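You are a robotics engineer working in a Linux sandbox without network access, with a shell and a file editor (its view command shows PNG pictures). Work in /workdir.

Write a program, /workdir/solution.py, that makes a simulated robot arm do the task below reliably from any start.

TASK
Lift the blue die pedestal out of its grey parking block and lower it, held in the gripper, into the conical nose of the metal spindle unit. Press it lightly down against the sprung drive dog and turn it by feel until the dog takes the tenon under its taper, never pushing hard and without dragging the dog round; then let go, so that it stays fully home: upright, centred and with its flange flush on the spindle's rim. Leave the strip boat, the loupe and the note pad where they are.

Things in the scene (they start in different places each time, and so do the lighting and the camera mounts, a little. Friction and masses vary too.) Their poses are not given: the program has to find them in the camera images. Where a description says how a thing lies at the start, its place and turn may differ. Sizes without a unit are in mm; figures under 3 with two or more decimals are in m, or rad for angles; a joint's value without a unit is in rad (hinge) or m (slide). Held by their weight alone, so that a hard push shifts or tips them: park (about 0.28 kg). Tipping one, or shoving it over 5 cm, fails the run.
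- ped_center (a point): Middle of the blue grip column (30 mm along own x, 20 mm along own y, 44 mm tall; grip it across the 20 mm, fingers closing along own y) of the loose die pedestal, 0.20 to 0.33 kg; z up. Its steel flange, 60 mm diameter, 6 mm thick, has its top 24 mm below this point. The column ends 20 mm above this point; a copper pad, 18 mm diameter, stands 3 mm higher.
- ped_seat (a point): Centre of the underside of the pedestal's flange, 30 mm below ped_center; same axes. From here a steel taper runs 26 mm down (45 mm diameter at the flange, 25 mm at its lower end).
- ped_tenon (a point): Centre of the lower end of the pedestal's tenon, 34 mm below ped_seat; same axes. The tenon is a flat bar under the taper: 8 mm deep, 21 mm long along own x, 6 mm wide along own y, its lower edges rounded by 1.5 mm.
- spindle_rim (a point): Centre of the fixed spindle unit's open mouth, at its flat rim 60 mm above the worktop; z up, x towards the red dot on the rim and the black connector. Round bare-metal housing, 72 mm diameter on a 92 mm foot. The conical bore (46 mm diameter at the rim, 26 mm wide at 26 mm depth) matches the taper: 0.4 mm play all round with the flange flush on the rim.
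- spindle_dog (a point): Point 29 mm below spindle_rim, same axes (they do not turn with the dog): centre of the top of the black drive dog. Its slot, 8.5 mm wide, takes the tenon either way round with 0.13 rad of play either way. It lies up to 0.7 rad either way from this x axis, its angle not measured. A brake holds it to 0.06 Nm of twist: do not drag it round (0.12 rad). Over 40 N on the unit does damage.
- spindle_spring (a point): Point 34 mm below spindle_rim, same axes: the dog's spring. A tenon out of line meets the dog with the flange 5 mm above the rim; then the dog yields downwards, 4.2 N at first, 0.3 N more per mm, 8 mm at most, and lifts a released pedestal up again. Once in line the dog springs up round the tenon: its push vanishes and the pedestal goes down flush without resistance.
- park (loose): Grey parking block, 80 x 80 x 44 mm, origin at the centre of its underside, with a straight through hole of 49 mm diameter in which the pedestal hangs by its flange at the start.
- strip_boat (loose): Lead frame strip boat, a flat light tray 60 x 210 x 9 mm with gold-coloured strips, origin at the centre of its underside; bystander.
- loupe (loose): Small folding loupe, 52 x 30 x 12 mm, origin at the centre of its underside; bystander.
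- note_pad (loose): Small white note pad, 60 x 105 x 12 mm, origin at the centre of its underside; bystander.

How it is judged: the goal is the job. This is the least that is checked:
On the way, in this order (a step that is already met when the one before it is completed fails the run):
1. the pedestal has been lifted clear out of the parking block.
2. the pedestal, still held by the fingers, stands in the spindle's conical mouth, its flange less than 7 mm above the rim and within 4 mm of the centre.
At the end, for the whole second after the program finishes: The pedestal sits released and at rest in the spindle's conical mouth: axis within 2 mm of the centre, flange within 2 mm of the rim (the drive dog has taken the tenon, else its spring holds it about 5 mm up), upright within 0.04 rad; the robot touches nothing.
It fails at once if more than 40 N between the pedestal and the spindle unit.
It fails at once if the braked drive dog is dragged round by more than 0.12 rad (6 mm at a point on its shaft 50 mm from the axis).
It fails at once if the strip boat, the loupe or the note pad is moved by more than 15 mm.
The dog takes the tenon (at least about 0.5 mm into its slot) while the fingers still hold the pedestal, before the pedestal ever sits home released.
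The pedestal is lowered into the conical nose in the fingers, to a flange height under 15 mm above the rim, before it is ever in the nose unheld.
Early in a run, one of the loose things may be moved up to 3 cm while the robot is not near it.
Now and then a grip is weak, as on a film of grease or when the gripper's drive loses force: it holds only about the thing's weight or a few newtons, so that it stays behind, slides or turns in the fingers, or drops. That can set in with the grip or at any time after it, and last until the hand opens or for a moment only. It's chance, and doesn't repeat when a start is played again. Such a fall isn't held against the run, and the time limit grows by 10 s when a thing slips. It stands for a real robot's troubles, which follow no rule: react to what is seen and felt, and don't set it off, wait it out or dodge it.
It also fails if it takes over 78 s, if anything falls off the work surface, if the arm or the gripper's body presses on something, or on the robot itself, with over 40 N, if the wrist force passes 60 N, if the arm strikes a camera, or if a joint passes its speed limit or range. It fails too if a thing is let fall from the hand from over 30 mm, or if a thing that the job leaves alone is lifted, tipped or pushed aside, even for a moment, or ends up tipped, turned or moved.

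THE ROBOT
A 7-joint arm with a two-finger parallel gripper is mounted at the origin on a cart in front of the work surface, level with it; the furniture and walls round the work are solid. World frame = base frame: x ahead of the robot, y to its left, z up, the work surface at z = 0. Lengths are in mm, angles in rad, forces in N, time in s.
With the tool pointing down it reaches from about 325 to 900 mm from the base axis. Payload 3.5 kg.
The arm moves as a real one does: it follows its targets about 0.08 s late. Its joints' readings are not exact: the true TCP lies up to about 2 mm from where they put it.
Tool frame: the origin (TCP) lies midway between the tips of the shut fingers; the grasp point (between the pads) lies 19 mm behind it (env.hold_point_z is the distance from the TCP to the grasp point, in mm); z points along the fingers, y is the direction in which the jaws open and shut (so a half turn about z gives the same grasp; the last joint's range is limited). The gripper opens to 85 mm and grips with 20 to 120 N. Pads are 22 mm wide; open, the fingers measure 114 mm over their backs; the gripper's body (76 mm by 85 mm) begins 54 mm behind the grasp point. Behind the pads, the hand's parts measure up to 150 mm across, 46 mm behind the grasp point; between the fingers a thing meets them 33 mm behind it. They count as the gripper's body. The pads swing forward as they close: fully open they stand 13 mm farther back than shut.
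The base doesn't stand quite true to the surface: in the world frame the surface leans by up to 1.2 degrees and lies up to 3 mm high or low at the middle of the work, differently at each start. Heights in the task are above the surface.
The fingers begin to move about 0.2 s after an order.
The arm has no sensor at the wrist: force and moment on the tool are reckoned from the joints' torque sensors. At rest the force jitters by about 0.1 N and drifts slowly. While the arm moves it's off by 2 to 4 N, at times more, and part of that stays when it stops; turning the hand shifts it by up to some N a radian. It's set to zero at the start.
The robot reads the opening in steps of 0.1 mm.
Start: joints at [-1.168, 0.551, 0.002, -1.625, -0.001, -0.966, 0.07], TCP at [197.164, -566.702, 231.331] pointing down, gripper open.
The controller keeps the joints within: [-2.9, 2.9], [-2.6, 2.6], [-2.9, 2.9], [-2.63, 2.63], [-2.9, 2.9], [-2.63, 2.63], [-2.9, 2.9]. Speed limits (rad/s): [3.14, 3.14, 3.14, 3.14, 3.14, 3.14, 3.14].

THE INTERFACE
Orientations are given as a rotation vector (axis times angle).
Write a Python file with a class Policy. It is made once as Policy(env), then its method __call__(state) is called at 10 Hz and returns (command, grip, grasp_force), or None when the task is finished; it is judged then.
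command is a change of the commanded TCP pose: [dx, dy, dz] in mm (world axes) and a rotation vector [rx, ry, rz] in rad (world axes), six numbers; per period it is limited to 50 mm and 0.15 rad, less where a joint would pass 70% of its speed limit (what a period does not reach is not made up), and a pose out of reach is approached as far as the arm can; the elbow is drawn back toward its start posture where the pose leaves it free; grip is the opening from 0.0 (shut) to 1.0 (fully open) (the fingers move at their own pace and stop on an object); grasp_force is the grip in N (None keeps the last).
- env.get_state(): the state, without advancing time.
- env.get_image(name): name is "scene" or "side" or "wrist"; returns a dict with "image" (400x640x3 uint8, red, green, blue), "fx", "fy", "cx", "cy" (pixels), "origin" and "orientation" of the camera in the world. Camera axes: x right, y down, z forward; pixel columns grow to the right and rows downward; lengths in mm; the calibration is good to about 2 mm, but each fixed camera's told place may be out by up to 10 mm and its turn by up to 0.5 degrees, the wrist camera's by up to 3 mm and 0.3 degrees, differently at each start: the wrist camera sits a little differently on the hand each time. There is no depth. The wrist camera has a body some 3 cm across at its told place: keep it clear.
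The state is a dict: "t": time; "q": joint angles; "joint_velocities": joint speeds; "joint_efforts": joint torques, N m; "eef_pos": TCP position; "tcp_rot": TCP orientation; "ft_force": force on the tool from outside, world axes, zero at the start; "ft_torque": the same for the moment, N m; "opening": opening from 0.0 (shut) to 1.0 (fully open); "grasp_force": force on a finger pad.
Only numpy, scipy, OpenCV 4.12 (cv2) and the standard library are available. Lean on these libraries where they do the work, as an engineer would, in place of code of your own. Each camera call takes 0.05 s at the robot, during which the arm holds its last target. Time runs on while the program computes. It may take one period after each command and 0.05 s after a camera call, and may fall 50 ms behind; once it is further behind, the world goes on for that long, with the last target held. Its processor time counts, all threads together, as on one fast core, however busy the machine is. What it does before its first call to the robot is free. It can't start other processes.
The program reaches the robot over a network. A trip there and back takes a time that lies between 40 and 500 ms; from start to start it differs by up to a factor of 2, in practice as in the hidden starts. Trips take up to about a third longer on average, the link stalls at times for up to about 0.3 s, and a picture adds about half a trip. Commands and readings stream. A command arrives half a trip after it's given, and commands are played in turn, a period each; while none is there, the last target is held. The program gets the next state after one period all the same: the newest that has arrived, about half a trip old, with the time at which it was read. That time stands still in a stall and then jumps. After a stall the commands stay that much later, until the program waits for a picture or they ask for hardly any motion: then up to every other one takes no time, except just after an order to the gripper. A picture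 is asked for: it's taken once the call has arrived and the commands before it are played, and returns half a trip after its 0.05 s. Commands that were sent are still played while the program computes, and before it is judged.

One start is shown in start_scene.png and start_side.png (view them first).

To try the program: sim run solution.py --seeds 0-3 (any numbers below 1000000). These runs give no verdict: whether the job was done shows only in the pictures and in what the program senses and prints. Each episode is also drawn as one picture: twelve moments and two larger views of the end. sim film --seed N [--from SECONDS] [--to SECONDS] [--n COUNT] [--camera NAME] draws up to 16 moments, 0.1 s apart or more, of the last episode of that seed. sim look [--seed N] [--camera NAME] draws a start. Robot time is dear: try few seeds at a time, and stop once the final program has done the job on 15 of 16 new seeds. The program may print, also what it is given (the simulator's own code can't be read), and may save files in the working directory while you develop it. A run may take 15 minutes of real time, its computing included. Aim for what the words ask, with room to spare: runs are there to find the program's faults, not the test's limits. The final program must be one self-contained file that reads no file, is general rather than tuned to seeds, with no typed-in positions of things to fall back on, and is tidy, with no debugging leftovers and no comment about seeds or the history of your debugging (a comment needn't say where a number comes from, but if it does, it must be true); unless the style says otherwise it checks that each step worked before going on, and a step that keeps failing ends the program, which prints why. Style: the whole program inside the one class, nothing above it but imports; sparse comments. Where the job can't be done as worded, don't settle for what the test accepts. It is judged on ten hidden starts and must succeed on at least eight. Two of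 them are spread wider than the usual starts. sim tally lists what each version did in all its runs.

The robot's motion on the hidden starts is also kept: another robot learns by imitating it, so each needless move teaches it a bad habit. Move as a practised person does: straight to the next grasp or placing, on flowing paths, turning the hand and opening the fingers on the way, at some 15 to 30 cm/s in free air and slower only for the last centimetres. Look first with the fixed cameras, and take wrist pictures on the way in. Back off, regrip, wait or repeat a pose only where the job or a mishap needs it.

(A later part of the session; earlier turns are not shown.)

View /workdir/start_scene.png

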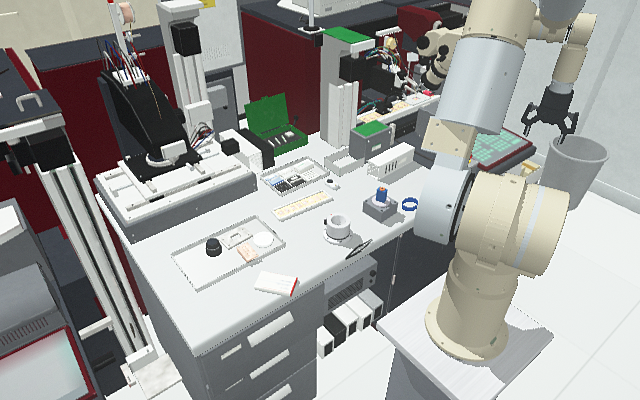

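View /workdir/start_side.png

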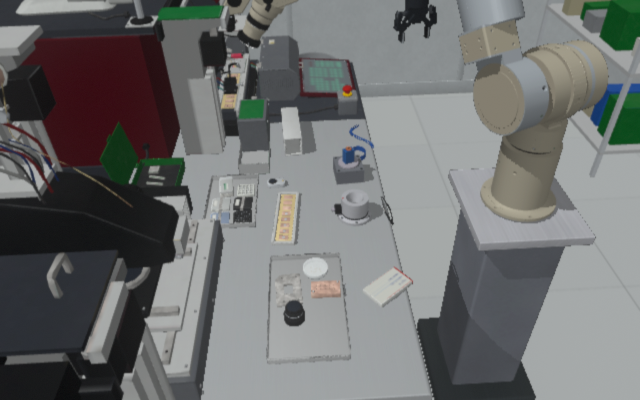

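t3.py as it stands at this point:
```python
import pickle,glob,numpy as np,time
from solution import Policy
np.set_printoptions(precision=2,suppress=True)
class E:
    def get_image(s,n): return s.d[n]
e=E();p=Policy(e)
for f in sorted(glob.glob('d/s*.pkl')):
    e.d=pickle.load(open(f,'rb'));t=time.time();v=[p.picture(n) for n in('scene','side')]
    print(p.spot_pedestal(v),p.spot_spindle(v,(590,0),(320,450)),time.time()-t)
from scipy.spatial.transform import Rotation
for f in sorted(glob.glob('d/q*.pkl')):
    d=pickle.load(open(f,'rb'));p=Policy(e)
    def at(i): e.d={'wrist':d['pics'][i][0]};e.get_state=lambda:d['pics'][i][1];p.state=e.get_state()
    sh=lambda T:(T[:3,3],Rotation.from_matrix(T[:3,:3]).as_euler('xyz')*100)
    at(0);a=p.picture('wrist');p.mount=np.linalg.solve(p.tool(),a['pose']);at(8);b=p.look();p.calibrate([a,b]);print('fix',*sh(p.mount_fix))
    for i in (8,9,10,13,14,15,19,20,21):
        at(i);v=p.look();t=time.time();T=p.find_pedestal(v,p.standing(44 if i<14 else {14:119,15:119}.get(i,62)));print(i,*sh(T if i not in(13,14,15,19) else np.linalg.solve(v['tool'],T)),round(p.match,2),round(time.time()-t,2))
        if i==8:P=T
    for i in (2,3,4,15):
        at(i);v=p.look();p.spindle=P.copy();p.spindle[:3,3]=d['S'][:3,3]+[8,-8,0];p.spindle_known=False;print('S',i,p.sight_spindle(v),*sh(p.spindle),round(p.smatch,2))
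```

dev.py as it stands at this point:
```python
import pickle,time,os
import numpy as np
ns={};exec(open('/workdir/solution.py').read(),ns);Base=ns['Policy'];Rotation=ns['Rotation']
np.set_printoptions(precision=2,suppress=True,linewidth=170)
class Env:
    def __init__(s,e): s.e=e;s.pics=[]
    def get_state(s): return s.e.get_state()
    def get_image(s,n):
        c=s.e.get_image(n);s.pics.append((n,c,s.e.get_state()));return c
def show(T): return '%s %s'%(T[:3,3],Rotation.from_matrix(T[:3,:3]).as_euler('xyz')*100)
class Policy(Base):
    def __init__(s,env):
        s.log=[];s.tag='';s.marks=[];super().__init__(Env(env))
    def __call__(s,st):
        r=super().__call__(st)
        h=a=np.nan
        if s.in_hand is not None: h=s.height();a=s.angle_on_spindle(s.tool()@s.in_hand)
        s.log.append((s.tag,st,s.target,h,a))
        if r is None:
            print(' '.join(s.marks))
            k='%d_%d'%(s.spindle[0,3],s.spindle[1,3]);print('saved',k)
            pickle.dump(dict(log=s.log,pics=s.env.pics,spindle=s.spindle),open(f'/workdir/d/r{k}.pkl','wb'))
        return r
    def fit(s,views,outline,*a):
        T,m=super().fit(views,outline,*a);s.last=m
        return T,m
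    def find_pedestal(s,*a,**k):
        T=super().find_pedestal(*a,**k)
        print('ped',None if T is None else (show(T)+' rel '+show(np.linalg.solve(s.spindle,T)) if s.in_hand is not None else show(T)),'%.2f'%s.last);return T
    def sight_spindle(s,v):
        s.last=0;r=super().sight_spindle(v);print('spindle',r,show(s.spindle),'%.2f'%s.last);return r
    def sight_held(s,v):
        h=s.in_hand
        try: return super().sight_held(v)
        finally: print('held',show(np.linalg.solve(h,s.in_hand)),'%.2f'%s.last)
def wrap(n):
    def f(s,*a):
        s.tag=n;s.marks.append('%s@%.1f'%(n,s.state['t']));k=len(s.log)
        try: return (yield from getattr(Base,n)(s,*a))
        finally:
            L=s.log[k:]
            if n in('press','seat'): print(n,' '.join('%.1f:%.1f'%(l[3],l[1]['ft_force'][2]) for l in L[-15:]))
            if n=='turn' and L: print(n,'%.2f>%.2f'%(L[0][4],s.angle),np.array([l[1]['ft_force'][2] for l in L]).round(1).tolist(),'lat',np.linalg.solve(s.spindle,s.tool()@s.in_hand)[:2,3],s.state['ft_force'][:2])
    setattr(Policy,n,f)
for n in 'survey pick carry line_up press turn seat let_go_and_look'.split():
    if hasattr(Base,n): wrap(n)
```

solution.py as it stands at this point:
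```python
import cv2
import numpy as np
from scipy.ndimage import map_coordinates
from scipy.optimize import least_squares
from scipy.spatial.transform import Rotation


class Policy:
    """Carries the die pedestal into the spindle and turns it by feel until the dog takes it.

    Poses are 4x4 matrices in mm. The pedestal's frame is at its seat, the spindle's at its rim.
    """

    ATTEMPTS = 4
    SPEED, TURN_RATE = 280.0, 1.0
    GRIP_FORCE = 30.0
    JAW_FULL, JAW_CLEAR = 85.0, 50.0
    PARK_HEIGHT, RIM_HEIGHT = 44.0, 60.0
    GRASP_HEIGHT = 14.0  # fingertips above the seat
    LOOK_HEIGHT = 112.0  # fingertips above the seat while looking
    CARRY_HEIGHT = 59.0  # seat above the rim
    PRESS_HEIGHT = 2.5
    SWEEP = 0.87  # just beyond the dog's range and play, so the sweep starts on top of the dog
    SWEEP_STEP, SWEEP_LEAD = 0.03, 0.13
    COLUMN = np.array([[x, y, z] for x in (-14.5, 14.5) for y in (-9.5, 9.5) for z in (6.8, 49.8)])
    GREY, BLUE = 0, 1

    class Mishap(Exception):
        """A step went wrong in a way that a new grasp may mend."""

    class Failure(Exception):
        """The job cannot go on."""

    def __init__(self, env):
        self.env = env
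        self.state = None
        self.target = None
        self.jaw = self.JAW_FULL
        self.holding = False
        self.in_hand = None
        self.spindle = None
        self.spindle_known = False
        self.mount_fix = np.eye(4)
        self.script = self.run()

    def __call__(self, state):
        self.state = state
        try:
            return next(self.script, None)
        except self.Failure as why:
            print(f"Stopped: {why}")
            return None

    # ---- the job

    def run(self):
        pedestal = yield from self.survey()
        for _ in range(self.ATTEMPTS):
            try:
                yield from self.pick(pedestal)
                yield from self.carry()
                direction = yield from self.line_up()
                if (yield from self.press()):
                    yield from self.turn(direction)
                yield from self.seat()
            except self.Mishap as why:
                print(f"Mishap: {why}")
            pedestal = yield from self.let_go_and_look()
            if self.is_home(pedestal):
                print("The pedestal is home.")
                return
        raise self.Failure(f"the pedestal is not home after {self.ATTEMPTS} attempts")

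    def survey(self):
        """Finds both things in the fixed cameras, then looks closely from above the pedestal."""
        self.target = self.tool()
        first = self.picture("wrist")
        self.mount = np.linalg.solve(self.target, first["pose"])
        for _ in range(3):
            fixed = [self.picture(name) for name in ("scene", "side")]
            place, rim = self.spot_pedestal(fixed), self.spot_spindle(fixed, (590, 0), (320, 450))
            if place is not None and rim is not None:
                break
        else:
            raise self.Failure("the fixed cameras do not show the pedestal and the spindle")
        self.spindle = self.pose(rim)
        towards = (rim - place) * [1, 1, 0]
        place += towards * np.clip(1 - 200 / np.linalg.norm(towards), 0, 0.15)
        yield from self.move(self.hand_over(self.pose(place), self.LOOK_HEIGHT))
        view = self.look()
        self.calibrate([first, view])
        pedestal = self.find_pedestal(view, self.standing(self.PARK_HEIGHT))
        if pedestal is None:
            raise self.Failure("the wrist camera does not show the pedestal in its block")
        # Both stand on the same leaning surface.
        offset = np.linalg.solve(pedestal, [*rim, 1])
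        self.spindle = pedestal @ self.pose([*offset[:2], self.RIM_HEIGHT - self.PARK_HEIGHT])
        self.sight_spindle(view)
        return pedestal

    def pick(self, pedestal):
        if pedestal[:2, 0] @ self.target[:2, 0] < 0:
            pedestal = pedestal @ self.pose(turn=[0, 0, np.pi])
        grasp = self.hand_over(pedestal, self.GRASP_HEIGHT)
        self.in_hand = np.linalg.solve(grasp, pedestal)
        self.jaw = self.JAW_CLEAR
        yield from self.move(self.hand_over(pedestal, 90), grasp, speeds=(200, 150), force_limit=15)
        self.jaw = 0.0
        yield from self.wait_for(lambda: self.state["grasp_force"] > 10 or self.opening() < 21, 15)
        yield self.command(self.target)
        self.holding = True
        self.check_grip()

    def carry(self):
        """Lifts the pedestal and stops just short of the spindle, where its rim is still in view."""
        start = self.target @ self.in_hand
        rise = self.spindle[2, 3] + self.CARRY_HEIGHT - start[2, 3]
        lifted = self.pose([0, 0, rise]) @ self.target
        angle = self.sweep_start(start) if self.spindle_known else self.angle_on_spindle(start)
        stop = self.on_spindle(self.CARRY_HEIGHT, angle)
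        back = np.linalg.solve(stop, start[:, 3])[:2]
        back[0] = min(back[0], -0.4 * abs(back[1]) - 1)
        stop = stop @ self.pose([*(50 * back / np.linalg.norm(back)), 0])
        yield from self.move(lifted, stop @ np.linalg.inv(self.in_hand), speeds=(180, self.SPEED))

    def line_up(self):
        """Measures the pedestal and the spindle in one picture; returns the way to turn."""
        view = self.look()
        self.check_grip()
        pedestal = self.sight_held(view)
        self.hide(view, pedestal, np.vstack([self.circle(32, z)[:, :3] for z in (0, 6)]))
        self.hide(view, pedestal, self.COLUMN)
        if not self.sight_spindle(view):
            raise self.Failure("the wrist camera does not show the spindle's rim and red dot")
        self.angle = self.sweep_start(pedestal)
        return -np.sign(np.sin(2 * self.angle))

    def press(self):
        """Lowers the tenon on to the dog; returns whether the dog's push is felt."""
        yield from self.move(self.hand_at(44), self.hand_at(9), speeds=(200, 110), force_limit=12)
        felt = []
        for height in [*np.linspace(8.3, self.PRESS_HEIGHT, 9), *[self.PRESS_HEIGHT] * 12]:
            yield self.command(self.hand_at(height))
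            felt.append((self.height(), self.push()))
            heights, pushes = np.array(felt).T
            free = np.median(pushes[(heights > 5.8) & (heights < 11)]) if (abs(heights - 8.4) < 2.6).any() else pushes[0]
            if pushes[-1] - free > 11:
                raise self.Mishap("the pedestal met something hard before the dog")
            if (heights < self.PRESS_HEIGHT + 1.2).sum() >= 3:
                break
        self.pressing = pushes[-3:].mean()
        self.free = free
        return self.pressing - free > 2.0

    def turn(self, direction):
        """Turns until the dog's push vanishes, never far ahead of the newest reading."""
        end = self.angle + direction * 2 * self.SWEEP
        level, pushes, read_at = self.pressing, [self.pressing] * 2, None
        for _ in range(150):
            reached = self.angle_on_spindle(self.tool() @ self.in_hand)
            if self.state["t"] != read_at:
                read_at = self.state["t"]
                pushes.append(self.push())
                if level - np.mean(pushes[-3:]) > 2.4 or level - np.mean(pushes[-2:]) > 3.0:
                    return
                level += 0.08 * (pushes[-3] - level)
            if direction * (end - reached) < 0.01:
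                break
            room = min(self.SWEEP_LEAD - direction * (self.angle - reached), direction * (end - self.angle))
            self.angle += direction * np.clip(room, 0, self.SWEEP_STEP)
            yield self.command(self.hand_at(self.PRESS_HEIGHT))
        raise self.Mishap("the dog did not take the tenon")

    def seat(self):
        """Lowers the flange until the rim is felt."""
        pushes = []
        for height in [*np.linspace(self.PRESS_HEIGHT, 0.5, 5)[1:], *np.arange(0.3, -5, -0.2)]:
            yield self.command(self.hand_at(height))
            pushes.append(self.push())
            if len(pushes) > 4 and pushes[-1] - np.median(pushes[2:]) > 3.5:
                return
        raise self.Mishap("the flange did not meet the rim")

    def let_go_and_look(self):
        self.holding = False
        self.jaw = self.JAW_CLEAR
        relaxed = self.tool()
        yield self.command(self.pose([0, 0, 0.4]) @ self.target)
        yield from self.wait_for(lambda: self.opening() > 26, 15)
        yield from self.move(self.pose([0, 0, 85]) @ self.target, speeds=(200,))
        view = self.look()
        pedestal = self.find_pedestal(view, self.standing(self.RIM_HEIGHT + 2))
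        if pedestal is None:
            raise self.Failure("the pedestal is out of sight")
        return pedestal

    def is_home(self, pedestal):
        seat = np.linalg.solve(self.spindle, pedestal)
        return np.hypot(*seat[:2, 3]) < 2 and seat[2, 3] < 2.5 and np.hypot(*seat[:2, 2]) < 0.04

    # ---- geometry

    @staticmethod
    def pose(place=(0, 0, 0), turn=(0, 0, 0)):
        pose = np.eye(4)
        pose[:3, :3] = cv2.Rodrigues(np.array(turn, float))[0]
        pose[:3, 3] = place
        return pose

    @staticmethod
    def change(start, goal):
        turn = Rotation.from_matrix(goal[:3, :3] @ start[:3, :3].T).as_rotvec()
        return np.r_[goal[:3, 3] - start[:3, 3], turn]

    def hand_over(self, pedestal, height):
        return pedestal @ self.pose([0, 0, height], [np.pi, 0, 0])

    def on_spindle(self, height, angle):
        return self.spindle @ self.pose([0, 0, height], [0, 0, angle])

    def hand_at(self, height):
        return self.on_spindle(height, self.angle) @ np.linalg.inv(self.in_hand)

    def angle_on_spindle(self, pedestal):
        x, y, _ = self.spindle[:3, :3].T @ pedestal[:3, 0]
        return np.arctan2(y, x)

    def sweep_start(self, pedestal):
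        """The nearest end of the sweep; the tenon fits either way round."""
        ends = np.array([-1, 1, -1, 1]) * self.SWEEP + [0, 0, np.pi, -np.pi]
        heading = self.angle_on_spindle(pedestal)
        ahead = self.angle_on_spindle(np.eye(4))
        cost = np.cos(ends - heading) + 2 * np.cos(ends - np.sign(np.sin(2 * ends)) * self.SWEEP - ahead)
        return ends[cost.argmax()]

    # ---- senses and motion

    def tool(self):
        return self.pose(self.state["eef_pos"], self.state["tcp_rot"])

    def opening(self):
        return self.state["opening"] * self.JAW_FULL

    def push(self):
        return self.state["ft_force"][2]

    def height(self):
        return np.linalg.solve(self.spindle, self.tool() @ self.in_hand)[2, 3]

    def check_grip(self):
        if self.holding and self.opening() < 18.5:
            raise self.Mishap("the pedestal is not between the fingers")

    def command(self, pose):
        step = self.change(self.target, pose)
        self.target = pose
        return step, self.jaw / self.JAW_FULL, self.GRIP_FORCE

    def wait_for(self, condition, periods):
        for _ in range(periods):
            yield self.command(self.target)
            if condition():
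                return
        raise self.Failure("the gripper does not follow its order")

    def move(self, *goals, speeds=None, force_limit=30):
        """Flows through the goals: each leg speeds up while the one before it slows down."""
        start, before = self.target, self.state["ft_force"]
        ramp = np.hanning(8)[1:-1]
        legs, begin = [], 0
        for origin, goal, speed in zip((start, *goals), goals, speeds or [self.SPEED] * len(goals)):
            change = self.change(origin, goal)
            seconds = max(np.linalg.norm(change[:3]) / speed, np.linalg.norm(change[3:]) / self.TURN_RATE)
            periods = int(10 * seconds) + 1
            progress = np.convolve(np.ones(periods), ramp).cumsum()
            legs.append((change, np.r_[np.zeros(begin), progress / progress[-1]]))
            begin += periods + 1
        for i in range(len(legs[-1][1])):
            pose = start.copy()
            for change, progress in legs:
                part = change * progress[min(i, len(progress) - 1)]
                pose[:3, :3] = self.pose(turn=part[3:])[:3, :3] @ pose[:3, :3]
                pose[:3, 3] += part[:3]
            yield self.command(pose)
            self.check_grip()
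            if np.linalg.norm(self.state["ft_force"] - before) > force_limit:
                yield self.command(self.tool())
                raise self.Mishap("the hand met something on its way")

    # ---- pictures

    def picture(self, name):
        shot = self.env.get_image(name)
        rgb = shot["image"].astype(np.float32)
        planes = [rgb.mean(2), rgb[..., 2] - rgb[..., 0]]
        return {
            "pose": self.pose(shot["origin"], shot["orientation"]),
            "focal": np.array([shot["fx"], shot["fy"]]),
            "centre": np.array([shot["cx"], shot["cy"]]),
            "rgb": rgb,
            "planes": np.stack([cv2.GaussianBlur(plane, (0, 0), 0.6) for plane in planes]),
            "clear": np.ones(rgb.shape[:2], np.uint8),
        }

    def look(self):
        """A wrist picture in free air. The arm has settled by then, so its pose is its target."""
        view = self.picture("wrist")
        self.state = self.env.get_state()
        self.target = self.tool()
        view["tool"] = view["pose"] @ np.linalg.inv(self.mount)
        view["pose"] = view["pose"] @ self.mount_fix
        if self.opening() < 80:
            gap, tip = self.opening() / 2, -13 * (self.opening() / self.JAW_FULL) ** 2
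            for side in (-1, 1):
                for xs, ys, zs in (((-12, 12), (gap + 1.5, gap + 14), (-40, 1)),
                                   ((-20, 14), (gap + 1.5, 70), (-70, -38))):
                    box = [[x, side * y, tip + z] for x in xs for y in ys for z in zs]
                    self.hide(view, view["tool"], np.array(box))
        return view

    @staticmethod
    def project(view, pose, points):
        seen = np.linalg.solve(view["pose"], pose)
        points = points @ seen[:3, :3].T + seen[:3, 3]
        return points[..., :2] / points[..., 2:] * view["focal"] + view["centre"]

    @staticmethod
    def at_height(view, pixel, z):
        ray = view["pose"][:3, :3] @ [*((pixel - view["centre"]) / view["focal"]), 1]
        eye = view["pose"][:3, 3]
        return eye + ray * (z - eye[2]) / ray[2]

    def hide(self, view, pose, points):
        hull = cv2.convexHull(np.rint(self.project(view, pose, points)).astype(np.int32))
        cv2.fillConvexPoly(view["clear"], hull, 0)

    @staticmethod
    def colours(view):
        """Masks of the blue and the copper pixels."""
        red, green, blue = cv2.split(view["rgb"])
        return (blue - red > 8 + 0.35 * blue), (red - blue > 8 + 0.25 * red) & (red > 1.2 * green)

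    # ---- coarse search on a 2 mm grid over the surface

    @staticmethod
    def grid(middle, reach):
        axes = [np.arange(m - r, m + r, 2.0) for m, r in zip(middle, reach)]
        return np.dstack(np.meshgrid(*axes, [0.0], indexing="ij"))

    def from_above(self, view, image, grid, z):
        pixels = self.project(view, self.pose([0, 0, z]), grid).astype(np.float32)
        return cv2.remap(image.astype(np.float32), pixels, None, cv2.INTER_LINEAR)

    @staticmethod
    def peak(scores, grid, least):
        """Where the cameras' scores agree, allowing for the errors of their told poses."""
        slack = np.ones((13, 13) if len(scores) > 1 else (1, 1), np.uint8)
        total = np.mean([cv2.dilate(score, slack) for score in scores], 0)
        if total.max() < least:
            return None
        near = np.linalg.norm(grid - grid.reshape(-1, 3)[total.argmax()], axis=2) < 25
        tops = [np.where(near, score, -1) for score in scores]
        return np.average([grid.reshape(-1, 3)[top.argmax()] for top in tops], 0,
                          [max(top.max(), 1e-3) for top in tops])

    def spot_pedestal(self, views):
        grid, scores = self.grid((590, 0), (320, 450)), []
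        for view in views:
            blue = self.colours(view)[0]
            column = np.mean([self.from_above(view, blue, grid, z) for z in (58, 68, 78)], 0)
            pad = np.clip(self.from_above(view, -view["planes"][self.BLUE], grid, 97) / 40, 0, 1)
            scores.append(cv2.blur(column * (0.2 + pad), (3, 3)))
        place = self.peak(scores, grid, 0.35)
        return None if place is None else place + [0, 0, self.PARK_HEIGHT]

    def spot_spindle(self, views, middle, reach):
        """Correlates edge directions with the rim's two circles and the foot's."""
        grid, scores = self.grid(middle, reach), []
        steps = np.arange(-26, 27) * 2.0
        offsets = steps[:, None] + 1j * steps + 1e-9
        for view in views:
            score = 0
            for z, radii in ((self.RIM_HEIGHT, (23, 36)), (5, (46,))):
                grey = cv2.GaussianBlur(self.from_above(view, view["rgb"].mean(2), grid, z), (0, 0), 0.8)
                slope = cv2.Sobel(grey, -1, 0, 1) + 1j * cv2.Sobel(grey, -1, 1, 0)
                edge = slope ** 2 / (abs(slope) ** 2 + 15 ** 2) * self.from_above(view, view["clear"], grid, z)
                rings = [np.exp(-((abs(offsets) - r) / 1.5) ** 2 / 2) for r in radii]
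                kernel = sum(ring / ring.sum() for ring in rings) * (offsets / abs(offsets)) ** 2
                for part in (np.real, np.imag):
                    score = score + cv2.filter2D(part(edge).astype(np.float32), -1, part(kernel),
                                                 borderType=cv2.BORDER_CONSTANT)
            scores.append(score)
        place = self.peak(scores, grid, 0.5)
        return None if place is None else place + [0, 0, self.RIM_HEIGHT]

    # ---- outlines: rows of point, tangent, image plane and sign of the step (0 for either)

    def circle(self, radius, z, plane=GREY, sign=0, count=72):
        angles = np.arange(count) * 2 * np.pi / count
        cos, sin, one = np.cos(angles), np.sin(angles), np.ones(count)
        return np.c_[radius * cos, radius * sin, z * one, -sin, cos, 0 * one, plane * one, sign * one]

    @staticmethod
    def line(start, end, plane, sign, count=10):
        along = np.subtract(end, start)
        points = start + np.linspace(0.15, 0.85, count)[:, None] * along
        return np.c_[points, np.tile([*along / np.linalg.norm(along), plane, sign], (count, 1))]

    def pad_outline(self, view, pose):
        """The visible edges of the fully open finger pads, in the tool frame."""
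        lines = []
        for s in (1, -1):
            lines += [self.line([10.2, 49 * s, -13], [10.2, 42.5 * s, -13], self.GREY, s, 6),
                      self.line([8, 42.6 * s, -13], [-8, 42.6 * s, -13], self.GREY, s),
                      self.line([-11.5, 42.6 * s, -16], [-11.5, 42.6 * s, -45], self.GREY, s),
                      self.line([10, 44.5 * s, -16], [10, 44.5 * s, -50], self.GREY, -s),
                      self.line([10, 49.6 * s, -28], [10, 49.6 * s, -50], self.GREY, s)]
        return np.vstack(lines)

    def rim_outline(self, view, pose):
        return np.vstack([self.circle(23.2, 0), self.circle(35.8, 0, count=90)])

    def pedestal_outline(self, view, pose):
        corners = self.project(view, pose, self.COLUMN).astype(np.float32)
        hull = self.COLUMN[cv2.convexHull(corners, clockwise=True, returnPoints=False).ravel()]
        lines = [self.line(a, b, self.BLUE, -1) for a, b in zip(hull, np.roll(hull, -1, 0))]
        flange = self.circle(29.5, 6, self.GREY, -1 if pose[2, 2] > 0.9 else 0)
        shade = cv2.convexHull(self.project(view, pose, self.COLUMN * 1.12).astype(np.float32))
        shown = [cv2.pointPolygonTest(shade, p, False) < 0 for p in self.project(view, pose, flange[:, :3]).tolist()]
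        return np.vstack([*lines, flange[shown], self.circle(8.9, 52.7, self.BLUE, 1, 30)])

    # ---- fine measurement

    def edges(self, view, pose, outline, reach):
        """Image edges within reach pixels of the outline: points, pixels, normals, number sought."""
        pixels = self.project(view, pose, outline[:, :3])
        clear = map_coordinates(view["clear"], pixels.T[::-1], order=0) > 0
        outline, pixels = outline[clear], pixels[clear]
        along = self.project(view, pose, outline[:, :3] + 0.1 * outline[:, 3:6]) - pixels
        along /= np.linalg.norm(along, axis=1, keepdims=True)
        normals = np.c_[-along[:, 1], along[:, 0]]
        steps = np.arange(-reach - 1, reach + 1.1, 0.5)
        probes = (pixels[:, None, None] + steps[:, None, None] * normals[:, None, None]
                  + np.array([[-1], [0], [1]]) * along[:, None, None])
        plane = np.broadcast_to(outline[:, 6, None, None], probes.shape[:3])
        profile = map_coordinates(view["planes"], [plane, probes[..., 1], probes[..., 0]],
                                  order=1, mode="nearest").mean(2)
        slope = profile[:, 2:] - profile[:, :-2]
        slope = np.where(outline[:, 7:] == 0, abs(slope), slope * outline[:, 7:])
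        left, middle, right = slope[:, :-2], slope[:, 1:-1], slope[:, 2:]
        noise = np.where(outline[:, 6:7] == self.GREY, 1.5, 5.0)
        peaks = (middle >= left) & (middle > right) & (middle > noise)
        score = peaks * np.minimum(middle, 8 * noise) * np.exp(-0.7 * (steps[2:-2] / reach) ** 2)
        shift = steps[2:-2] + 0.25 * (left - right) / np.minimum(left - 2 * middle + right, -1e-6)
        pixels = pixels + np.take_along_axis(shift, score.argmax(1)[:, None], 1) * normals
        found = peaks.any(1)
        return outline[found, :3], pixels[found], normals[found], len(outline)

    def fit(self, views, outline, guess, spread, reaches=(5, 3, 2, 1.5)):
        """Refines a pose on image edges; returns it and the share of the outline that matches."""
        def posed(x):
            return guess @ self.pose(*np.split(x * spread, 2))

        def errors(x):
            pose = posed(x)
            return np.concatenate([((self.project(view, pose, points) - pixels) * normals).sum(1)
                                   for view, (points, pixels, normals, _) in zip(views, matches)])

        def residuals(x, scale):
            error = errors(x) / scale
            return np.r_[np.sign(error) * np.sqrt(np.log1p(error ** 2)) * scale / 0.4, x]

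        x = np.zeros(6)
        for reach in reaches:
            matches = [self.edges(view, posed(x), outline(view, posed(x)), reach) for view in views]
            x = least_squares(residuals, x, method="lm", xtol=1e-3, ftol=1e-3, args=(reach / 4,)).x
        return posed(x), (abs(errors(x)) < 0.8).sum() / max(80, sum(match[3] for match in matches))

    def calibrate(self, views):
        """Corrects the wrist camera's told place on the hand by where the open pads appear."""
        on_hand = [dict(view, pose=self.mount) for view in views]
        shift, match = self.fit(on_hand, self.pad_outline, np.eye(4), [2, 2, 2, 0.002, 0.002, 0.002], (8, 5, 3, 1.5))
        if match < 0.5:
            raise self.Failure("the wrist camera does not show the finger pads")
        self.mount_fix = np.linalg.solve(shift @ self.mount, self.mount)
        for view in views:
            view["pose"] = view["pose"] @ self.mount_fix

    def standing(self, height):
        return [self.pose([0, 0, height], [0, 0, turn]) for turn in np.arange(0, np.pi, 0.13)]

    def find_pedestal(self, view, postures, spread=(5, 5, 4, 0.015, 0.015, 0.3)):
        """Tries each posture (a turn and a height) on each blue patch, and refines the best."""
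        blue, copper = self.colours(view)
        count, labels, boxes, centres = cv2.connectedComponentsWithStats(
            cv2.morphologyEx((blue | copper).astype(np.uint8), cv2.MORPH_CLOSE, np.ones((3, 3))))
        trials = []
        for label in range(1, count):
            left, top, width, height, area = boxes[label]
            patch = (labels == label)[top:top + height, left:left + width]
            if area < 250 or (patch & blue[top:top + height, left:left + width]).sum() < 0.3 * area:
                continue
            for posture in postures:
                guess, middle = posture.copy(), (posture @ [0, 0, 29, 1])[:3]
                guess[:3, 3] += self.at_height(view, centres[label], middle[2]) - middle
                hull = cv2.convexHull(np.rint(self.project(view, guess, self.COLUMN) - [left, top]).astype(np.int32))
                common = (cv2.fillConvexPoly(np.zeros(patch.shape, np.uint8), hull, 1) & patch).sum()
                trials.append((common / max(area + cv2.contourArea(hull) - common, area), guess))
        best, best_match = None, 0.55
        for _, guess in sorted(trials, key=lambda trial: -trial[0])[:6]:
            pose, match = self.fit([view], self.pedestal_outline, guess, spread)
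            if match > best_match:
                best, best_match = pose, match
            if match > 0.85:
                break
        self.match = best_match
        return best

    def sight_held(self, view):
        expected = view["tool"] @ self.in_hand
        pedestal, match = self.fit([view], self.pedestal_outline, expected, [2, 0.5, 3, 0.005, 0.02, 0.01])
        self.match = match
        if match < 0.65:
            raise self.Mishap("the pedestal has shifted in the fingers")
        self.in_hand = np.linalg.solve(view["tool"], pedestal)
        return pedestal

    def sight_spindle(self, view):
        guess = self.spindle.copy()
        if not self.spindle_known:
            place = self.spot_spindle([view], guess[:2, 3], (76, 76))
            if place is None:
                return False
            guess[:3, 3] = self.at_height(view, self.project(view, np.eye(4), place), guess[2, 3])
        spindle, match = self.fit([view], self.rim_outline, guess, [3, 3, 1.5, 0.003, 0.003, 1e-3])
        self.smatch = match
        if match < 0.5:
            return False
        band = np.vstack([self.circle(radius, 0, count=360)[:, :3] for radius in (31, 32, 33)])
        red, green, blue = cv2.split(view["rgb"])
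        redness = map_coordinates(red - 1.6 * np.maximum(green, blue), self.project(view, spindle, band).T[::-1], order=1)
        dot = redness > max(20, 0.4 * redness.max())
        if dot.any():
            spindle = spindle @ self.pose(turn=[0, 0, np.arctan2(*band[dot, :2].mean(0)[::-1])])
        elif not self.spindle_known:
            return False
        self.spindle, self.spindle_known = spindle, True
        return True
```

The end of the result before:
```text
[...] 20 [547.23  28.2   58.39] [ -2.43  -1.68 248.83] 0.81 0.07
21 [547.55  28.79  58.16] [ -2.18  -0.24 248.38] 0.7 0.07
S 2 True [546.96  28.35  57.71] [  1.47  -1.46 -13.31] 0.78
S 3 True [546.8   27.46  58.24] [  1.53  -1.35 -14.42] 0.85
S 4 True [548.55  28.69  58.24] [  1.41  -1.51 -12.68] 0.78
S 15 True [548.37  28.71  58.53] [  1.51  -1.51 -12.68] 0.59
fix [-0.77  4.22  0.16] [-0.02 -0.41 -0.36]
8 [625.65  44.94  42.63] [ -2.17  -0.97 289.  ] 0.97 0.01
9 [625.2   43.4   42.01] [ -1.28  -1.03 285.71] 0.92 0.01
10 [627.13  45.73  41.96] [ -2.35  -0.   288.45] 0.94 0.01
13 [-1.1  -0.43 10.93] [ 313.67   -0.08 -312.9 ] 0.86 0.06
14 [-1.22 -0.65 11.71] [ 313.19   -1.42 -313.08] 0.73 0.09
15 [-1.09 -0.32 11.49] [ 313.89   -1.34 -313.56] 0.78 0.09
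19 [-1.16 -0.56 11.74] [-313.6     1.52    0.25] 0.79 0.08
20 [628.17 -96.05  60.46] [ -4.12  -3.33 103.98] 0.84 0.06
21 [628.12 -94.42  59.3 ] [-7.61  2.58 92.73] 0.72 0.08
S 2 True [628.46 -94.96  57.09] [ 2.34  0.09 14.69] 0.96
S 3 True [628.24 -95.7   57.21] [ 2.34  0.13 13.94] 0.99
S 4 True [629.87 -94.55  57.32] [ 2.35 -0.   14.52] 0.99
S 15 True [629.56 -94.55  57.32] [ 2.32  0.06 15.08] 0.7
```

```bash
cd /workdir; python3 - <<'E'
s=open('solution.py').read()
a=s.index("            lines += [self.line([10.2");b=s.index("        return np.vstack(lines)")
s=s[:a]+'''            lines += [self.line([8.3, 49 * s, -9.5], [8.3, 42.5 * s, -9.5], self.GREY, s, 6),
                      self.line([8, 43.1 * s, -9.5], [-8, 43.1 * s, -9.5], self.GREY, s),
                      self.line([-12.3, 43.1 * s, -16], [-12.3, 43.1 * s, -45], self.GREY, s),
                      self.line([9.9, 44.5 * s, -16], [9.9, 44.5 * s, -50], self.GREY, -s),
                      self.line([9.9, 49.6 * s, -28], [9.9, 49.6 * s, -50], self.GREY, s)]
'''+s[b:]
open('solution.py','w').write(s)
E
cat >> t3.py <<'E'
    import cv2
    r=[]
    for i in (8,15,20,21):
        at(i);v=p.look();T=p.find_pedestal(v,p.standing(44 if i<14 else {14:119,15:119}.get(i,62)))
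        im=(255*(v['rgb']/255)**.7).astype(np.uint8)[...,::-1].copy();im[v['clear']==0,1]+=40
        im=cv2.resize(im,None,fx=3,fy=3);o=p.pedestal_outline(v,T)
        for u in p.project(v,T,o[:,:3]): cv2.circle(im,tuple(((u+.5)*3).astype(int)),1,(0,0,255),-1)
        for u in p.edges(v,T,o,1.5)[1]: cv2.circle(im,tuple(((u+.5)*3).astype(int)),1,(0,255,0),-1)
        r.append(im[450:1050,600:1080])
    rows=globals().get('rows',[])+[np.hstack(r)]
cv2.imwrite('w.png',np.vstack(rows))
E
python3 t3.py | tail -n +9
```

View /workdir/w.png

```text
fix [-0.49  2.71  0.55] [0.25 0.07 0.13]
8 [512.75 103.07  44.71] [  0.25  -1.49 288.56] 0.98 0.01
9 [512.95 102.22  44.28] [  0.75  -0.95 288.76] 0.95 0.01
10 [513.59 103.8   44.99] [ -0.22  -0.67 289.06] 0.94 0.01
13 [-0.68  0.28 13.47] [-313.38   -0.59 -313.16] 0.92 0.01
14 [-0.71  0.27 13.58] [-313.42   -0.75 -313.92] 0.86 0.05
15 [-0.85  0.02 13.69] [-313.95   -0.67 -313.26] 0.79 0.08
19 [-0.92  0.3  13.81] [-313.02   -0.68 -313.67] 0.76 0.08
20 [ 517.22 -198.78   61.  ] [   1.19    0.56 -311.99] 0.86 0.01
21 [ 517.14 -198.34   61.14] [-0.51  1.39  1.42] 0.71 0.09
S 2 True [ 517.05 -198.33   62.27] [ -0.24   1.46 -24.48] 0.98
S 3 True [ 517.32 -198.57   62.47] [ -0.23   1.52 -24.91] 0.95
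S 4 True [ 517.96 -197.85   62.68] [ -0.25   1.36 -24.56] 0.98
S 15 True [ 517.62 -197.86   62.6 ] [ -0.28   1.48 -24.56] 0.6
fix [-0.71  1.38  3.96] [ 0.24  0.12 -0.08]
8 [ 530.29 -155.47   39.46] [ 0.65 -1.9  12.54] 0.93 0.01
9 [ 529.77 -155.3    38.75] [ 0.26 -1.78 16.46] 0.96 0.01
10 [ 530.44 -155.3    39.3 ] [ 0.74 -2.55 13.46] 0.94 0.01
13 [-0.86  0.1  15.5 ] [ 312.67    1.97 -313.21] 0.86 0.01
14 [-0.8  -0.3  15.39] [-312.11   -2.16    4.72] 0.71 0.08
15 [-1.05 -0.21 16.06] [ 312.16    1.55 -311.76] 0.74 0.07
19 [-1.1   0.07 15.71] [ 312.62    2.18 -312.88] 0.72 0.07
20 [547.1   27.98  56.4 ] [ -2.09  -1.61 248.68] 0.78 0.08
21 [547.33  28.28  56.16] [ -1.73  -0.09 248.32] 0.7 0.06
S 2 True [547.11  27.84  55.72] [  1.1  -1.7 -13.4] 0.78
S 3 True [547.29  27.39  56.04] [  1.24  -1.6  -14.52] 0.85
S 4 True [548.08  28.4   56.31] [  1.01  -1.69 -12.77] 0.79
S 15 True [547.99  28.24  57.  ] [  1.17  -1.71 -13.32] 0.59
fix [-1.24  3.84  2.08] [ 0.24 -0.   -0.33]
8 [625.99  44.38  40.42] [ -1.85  -0.65 289.11] 0.97 0.01
9 [625.82  43.58  39.79] [ -1.51  -0.66 285.83] 0.92 0.01
10 [626.69  45.25  39.77] [ -1.96  -0.22 288.56] 0.94 0.01
13 [-0.95 -0.26 13.52] [ 313.66   -1.31 -312.88] 0.9 0.01
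14 [-1.17 -0.09 13.75] [-313.93   -1.02  313.85] 0.73 0.08
15 [-0.97 -0.12 13.68] [ 314.07   -1.54 -313.  ] 0.76 0.09
19 [-1.02 -0.4  13.95] [-313.76    1.76    0.67] 0.76 0.08
20 [628.41 -96.05  58.24] [ -4.48  -3.58 104.08] 0.83 0.06
21 [628.67 -94.34  57.35] [-7.85  2.53 92.69] 0.74 0.08
S 2 True [628.77 -95.44  54.93] [ 1.92 -0.13 14.79] 0.96
S 3 True [628.75 -95.58  54.85] [ 2.02 -0.11 14.04] 0.99
S 4 True [629.48 -94.97  55.17] [ 1.92 -0.13 14.63] 0.98
S 15 True [629.26 -95.08  55.35] [ 1.89 -0.12 14.75] 0.67
```

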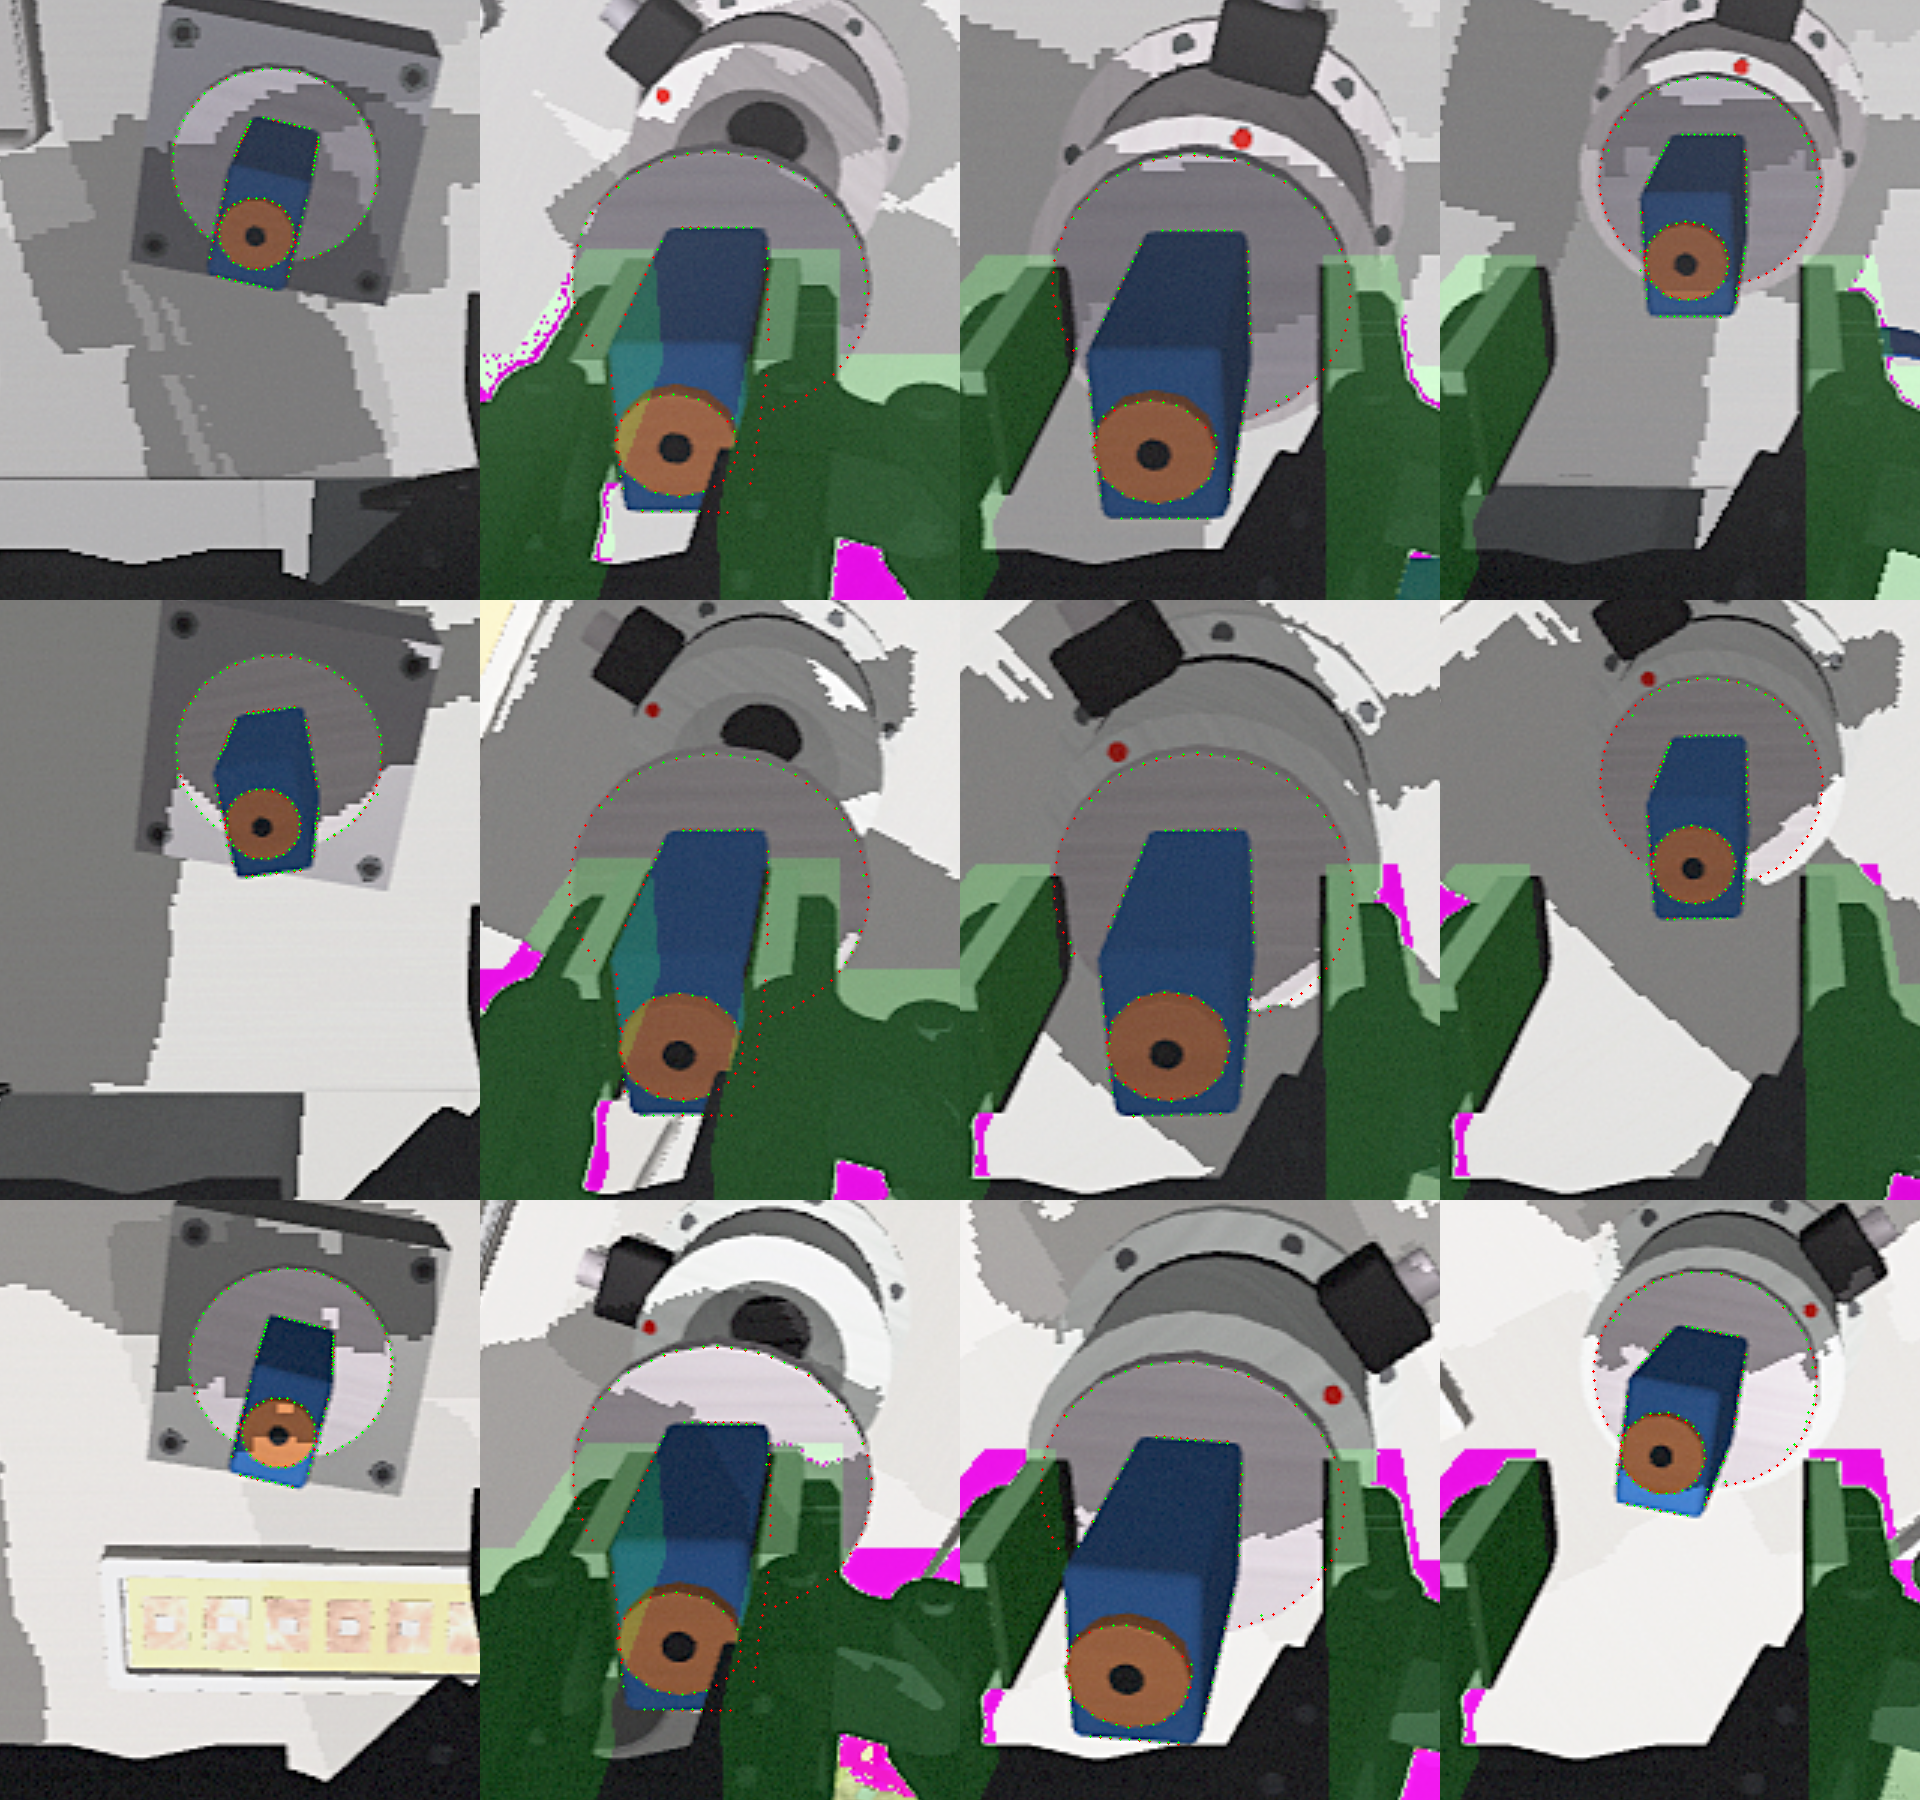

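```bash
cd /workdir; python3 - <<'E'
s=open('solution.py').read()
s=s.replace('''            for side in (-1, 1):
                for xs, ys, zs in (((-12, 12), (gap + 1.5, gap + 14), (-40, 1)),
                                   ((-20, 14), (gap + 1.5, 70), (-70, -38))):''','''            for side, inner in ((1, gap + 0.5), (-1, gap + 10)):
                for xs, ys, zs in (((-12, 11), (inner, gap + 14), (-40, 0)), ((-20, 14), (inner, 70), (-70, -38))):''')
s=s.replace('''        flange = self.circle(29.5, 6, self.GREY, -1 if pose[2, 2] > 0.9 else 0)
''','''        flange = self.circle(29.5, 6)
        eye = np.linalg.solve(pose, view["pose"][:, 3])
        if pose[2, 2] > 0.9:
            flange[flange[:, :2] @ eye[:2] > 29.5 * 50, 7] = -1  # where its darker side shows
''')
open('solution.py','w').write(s)
E
python3 t3.py | tail -n +9 | grep -v '^S'; sim run dev.py --seeds 0-3
```

```text
fix [-0.49  2.71  0.55] [0.25 0.07 0.13]
8 [512.75 103.07  44.71] [  0.25  -1.49 288.56] 0.98 0.02
9 [512.95 102.22  44.28] [  0.75  -0.95 288.76] 0.95 0.02
10 [513.6  103.79  45.03] [ -0.24  -0.65 289.09] 0.94 0.02
13 [-0.68  0.28 13.25] [-313.34   -0.09 -312.91] 0.91 0.02
14 [-0.69  0.32 13.43] [-313.28   -0.55 -314.06] 0.87 0.02
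15 [-0.79  0.49 13.58] [-312.88   -0.51  313.4 ] 0.86 0.1
19 [-0.67  0.26 13.28] [-313.25   -0.35 -312.89] 0.84 0.09
20 [ 517.33 -198.77   61.61] [   0.75   -0.4  -312.37] 0.85 0.02
21 [ 517.42 -198.33   61.97] [   0.15   -1.81 -313.04] 0.93 0.02
fix [-0.71  1.38  3.96] [ 0.24  0.12 -0.08]
8 [ 530.27 -155.45   39.34] [ 0.65 -1.98 12.58] 0.94 0.02
9 [ 529.77 -155.3    38.75] [ 0.26 -1.78 16.45] 0.96 0.02
10 [ 530.42 -155.31   39.39] [ 0.78 -2.51 13.58] 0.96 0.02
13 [-0.85  0.08 15.64] [ 312.69    1.58 -312.65] 0.86 0.02
14 [-0.95 -0.1  16.08] [ 312.57    1.25 -312.16] 0.88 0.02
15 [-0.92  0.12 15.87] [ 312.74    1.44 -312.84] 0.85 0.02
19 [-1.06 -0.   15.89] [ 312.48    1.66 -312.55] 0.85 0.04
20 [547.29  27.92  55.66] [ -1.69   0.84 248.92] 0.82 0.1
21 [547.48  28.33  56.22] [ -2.04   0.08 248.37] 0.93 0.02
fix [-1.24  3.84  2.08] [ 0.24 -0.   -0.33]
8 [625.98  44.39  40.4 ] [ -1.87  -0.65 289.08] 0.96 0.02
9 [625.83  43.58  39.8 ] [ -1.51  -0.66 285.81] 0.92 0.01
10 [626.69  45.25  39.78] [ -1.96  -0.22 288.56] 0.94 0.01
13 [-0.95 -0.19 13.47] [ 313.9    -1.21 -312.66] 0.89 0.02
14 [-0.91 -0.18 13.45] [ 313.9    -1.25 -312.81] 0.85 0.02
15 [-0.88 -0.09 13.43] [ 314.08   -1.26 -312.73] 0.91 0.02
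19 [-0.88 -0.13 13.55] [314.11   1.43   0.61] 0.86 0.02
20 [628.41 -96.03  58.84] [ -4.06  -2.23 103.59] 0.84 0.09
21 [628.94 -94.26  58.34] [-8.01  3.16 92.13] 0.89 0.02
seed 0: stopped at 9.70 s: the program stopped with an error, or used up its computing time (9.7 s, 0.29 s of it while the program computed)
  peaks (forces smoothed over 0.04 s; joint_speed as a share of its limit): {'wrist_N': 6.92, 'joint_speed': 0.24}
  printed:
    Traceback (most recent call last):
      File "/workdir/dev.py", line 15, in __call__
        r=super().__call__(st)
      File "<string>", line 49, in __call__
      File "<string>", line 62, in run
      File "/workdir/dev.py", line 39, in f
        try: return (yield from getattr(Base,n)(s,*a))
                     ^^^^^^^^^^^^^^^^^^^^^^^^^^^^^^^^
    TypeError: 'numpy.float64' object is not iterable
    ped [443.47 164.31  45.65] [ 1.88 -0.35 41.63] 0.96
    spindle True [ 486.15 -114.46   58.23] [  1.49   0.65 -30.29] 1.00
    held [-1.04 -0.22  0.4 ] [ 0.51  2.71 -1.05] 0.77
    spindle True [ 486.75 -114.88   59.18] [  1.55   0.58 -29.28] 0.97
seed 1: stopped at 8.63 s: the program stopped with an error, or used up its computing time (8.63 s, 0.28 s of it while the program computed)
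  peaks (forces smoothed over 0.04 s; joint_speed as a share of its limit): {'wrist_N': 5.57, 'joint_speed': 0.3}
  printed:
    Traceback (most recent call last):
      File "/workdir/dev.py", line 15, in __call__
        r=super().__call__(st)
      File "<string>", line 49, in __call__
      File "<string>", line 62, in run
      File "/workdir/dev.py", line 39, in f
        try: return (yield from getattr(Base,n)(s,*a))
                     ^^^^^^^^^^^^^^^^^^^^^^^^^^^^^^^^
    TypeError: 'numpy.float64' object is not iterable
    ped [509.07 -59.89  41.05] [  0.45  -1.51 294.73] 0.96
    spindle True [522.87  78.53  59.07] [ 0.25  1.55 27.9 ] 0.84
    held [-0.49 -0.16  0.89] [-0.2   0.39 -0.84] 0.84
    spindle True [523.01  79.05  58.95] [ 0.19  1.54 27.03] 0.86
seed 2: stopped at 8.56 s: the program stopped with an error, or used up its computing time (8.56 s, 0.28 s of it while the program computed)
  peaks (forces smoothed over 0.04 s; joint_speed as a share of its limit): {'wrist_N': 4.93, 'joint_speed': 0.25}
  printed:
    Traceback (most recent call last):
      File "/workdir/dev.py", line 15, in __call__
        r=super().__call__(st)
      File "<string>", line 49, in __call__
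      File "<string>", line 62, in run
      File "/workdir/dev.py", line 39, in f
        try: return (yield from getattr(Base,n)(s,*a))
                     ^^^^^^^^^^^^^^^^^^^^^^^^^^^^^^^^
    TypeError: 'numpy.float64' object is not iterable
    ped [497.49 -97.56  38.92] [ 1.33 -0.82 42.9 ] 0.97
    spindle True [490.73  52.09  57.49] [ 1.5  -0.45  7.63] 1.00
    held [-1.43 -0.13  0.36] [ 0.57  2.65 -0.97] 0.82
    spindle True [490.96  51.82  57.62] [ 1.49 -0.45  7.05] 0.99
seed 3: stopped at 8.61 s: the program stopped with an error, or used up its computing time (8.61 s, 0.29 s of it while the program computed)
  peaks (forces smoothed over 0.04 s; joint_speed as a share of its limit): {'wrist_N': 5.65, 'joint_speed': 0.15}
  printed:
    Traceback (most recent call last):
      File "/workdir/dev.py", line 15, in __call__
        r=super().__call__(st)
      File "<string>", line 49, in __call__
      File "<string>", line 62, in run
      File "/workdir/dev.py", line 39, in f
        try: return (yield from getattr(Base,n)(s,*a))
                     ^^^^^^^^^^^^^^^^^^^^^^^^^^^^^^^^
    TypeError: 'numpy.float64' object is not iterable
    ped [ 529.8  -155.39   39.16] [ 0.8  -2.11 12.82] 0.97
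    spindle True [547.35  27.56  56.83] [  1.21  -1.95 -12.74] 0.81
    held [-1.39 -0.13 -0.81] [ 0.26  1.17 -0.88] 0.82
    spindle True [547.5   27.25  56.33] [  1.19  -1.88 -13.61] 0.82
seed 0 drawn, picture: /workdir/pics/film_19_0.png
seed 1 drawn, picture: /workdir/pics/film_19_1.png
seed 2 drawn, picture: /workdir/pics/film_19_2.png
seed 3 drawn, picture: /workdir/pics/film_19_3.png
4 run
```

```bash
cd /workdir; sed -i "s/survey pick carry line_up press/survey pick carry press/" dev.py; sim run dev.py --seeds 0-3
```

```text
seed 0: stopped at 9.67 s: the program stopped with an error, or used up its computing time (9.67 s, 0.26 s of it while the program computed)
  peaks (forces smoothed over 0.04 s; joint_speed as a share of its limit): {'wrist_N': 7.0, 'joint_speed': 0.24}
  printed:
    Traceback (most recent call last):
      File "/workdir/dev.py", line 15, in __call__
        r=super().__call__(st)
      File "<string>", line 49, in __call__
      File "<string>", line 62, in run
    TypeError: 'numpy.float64' object is not iterable
    ped [443.44 164.34  45.62] [ 1.92 -0.36 41.76] 0.96
    spindle True [ 486.16 -114.45   58.22] [  1.5    0.66 -30.17] 1.00
    held [-1.03 -0.25  0.46] [ 0.46  2.76 -0.94] 0.77
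    spindle True [ 486.74 -114.89   59.2 ] [  1.56   0.62 -29.16] 0.97
seed 1: stopped at 8.66 s: the program stopped with an error, or used up its computing time (8.66 s, 0.3 s of it while the program computed)
  peaks (forces smoothed over 0.04 s; joint_speed as a share of its limit): {'wrist_N': 5.62, 'joint_speed': 0.3}
  printed:
    Traceback (most recent call last):
      File "/workdir/dev.py", line 15, in __call__
        r=super().__call__(st)
      File "<string>", line 49, in __call__
      File "<string>", line 62, in run
    TypeError: 'numpy.float64' object is not iterable
    ped [509.07 -59.87  40.99] [  0.43  -1.48 294.76] 0.97
    spindle True [522.86  78.53  59.06] [ 0.25  1.55 28.24] 0.86
    held [-0.41 -0.18  1.04] [-0.16  0.09 -0.63] 0.87
    spindle True [523.01  79.08  58.83] [ 0.18  1.54 27.36] 0.88
seed 2: stopped at 8.55 s: the program stopped with an error, or used up its computing time (8.55 s, 0.27 s of it while the program computed)
  peaks (forces smoothed over 0.04 s; joint_speed as a share of its limit): {'wrist_N': 4.99, 'joint_speed': 0.25}
  printed:
    Traceback (most recent call last):
      File "/workdir/dev.py", line 15, in __call__
        r=super().__call__(st)
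      File "<string>", line 49, in __call__
      File "<string>", line 62, in run
    TypeError: 'numpy.float64' object is not iterable
    ped [497.5  -97.55  38.92] [ 1.34 -0.84 42.63] 0.97
    spindle True [490.74  52.09  57.49] [ 1.51 -0.47  7.72] 1.00
    held [-1.44 -0.14  0.33] [ 0.53  2.62 -0.93] 0.82
    spindle True [490.97  51.82  57.63] [ 1.5  -0.46  6.85] 0.99
seed 3: stopped at 8.60 s: the program stopped with an error, or used up its computing time (8.6 s, 0.28 s of it while the program computed)
  peaks (forces smoothed over 0.04 s; joint_speed as a share of its limit): {'wrist_N': 5.57, 'joint_speed': 0.15}
  printed:
    Traceback (most recent call last):
      File "/workdir/dev.py", line 15, in __call__
        r=super().__call__(st)
      File "<string>", line 49, in __call__
      File "<string>", line 62, in run
    TypeError: 'numpy.float64' object is not iterable
    ped [ 529.79 -155.42   39.16] [ 0.74 -2.09 12.87] 0.95
    spindle True [547.34  27.55  56.82] [  1.18  -1.96 -12.69] 0.82
    held [-1.41 -0.09 -0.95] [ 0.23  0.87 -0.89] 0.82
    spindle True [547.49  27.24  56.41] [  1.16  -1.88 -13.57] 0.84
seed 0 drawn, picture: /workdir/pics/film_23_0.png
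seed 1 drawn, picture: /workdir/pics/film_23_1.png
seed 2 drawn, picture: /workdir/pics/film_23_2.png
seed 3 drawn, picture: /workdir/pics/film_23_3.png
4 run
```

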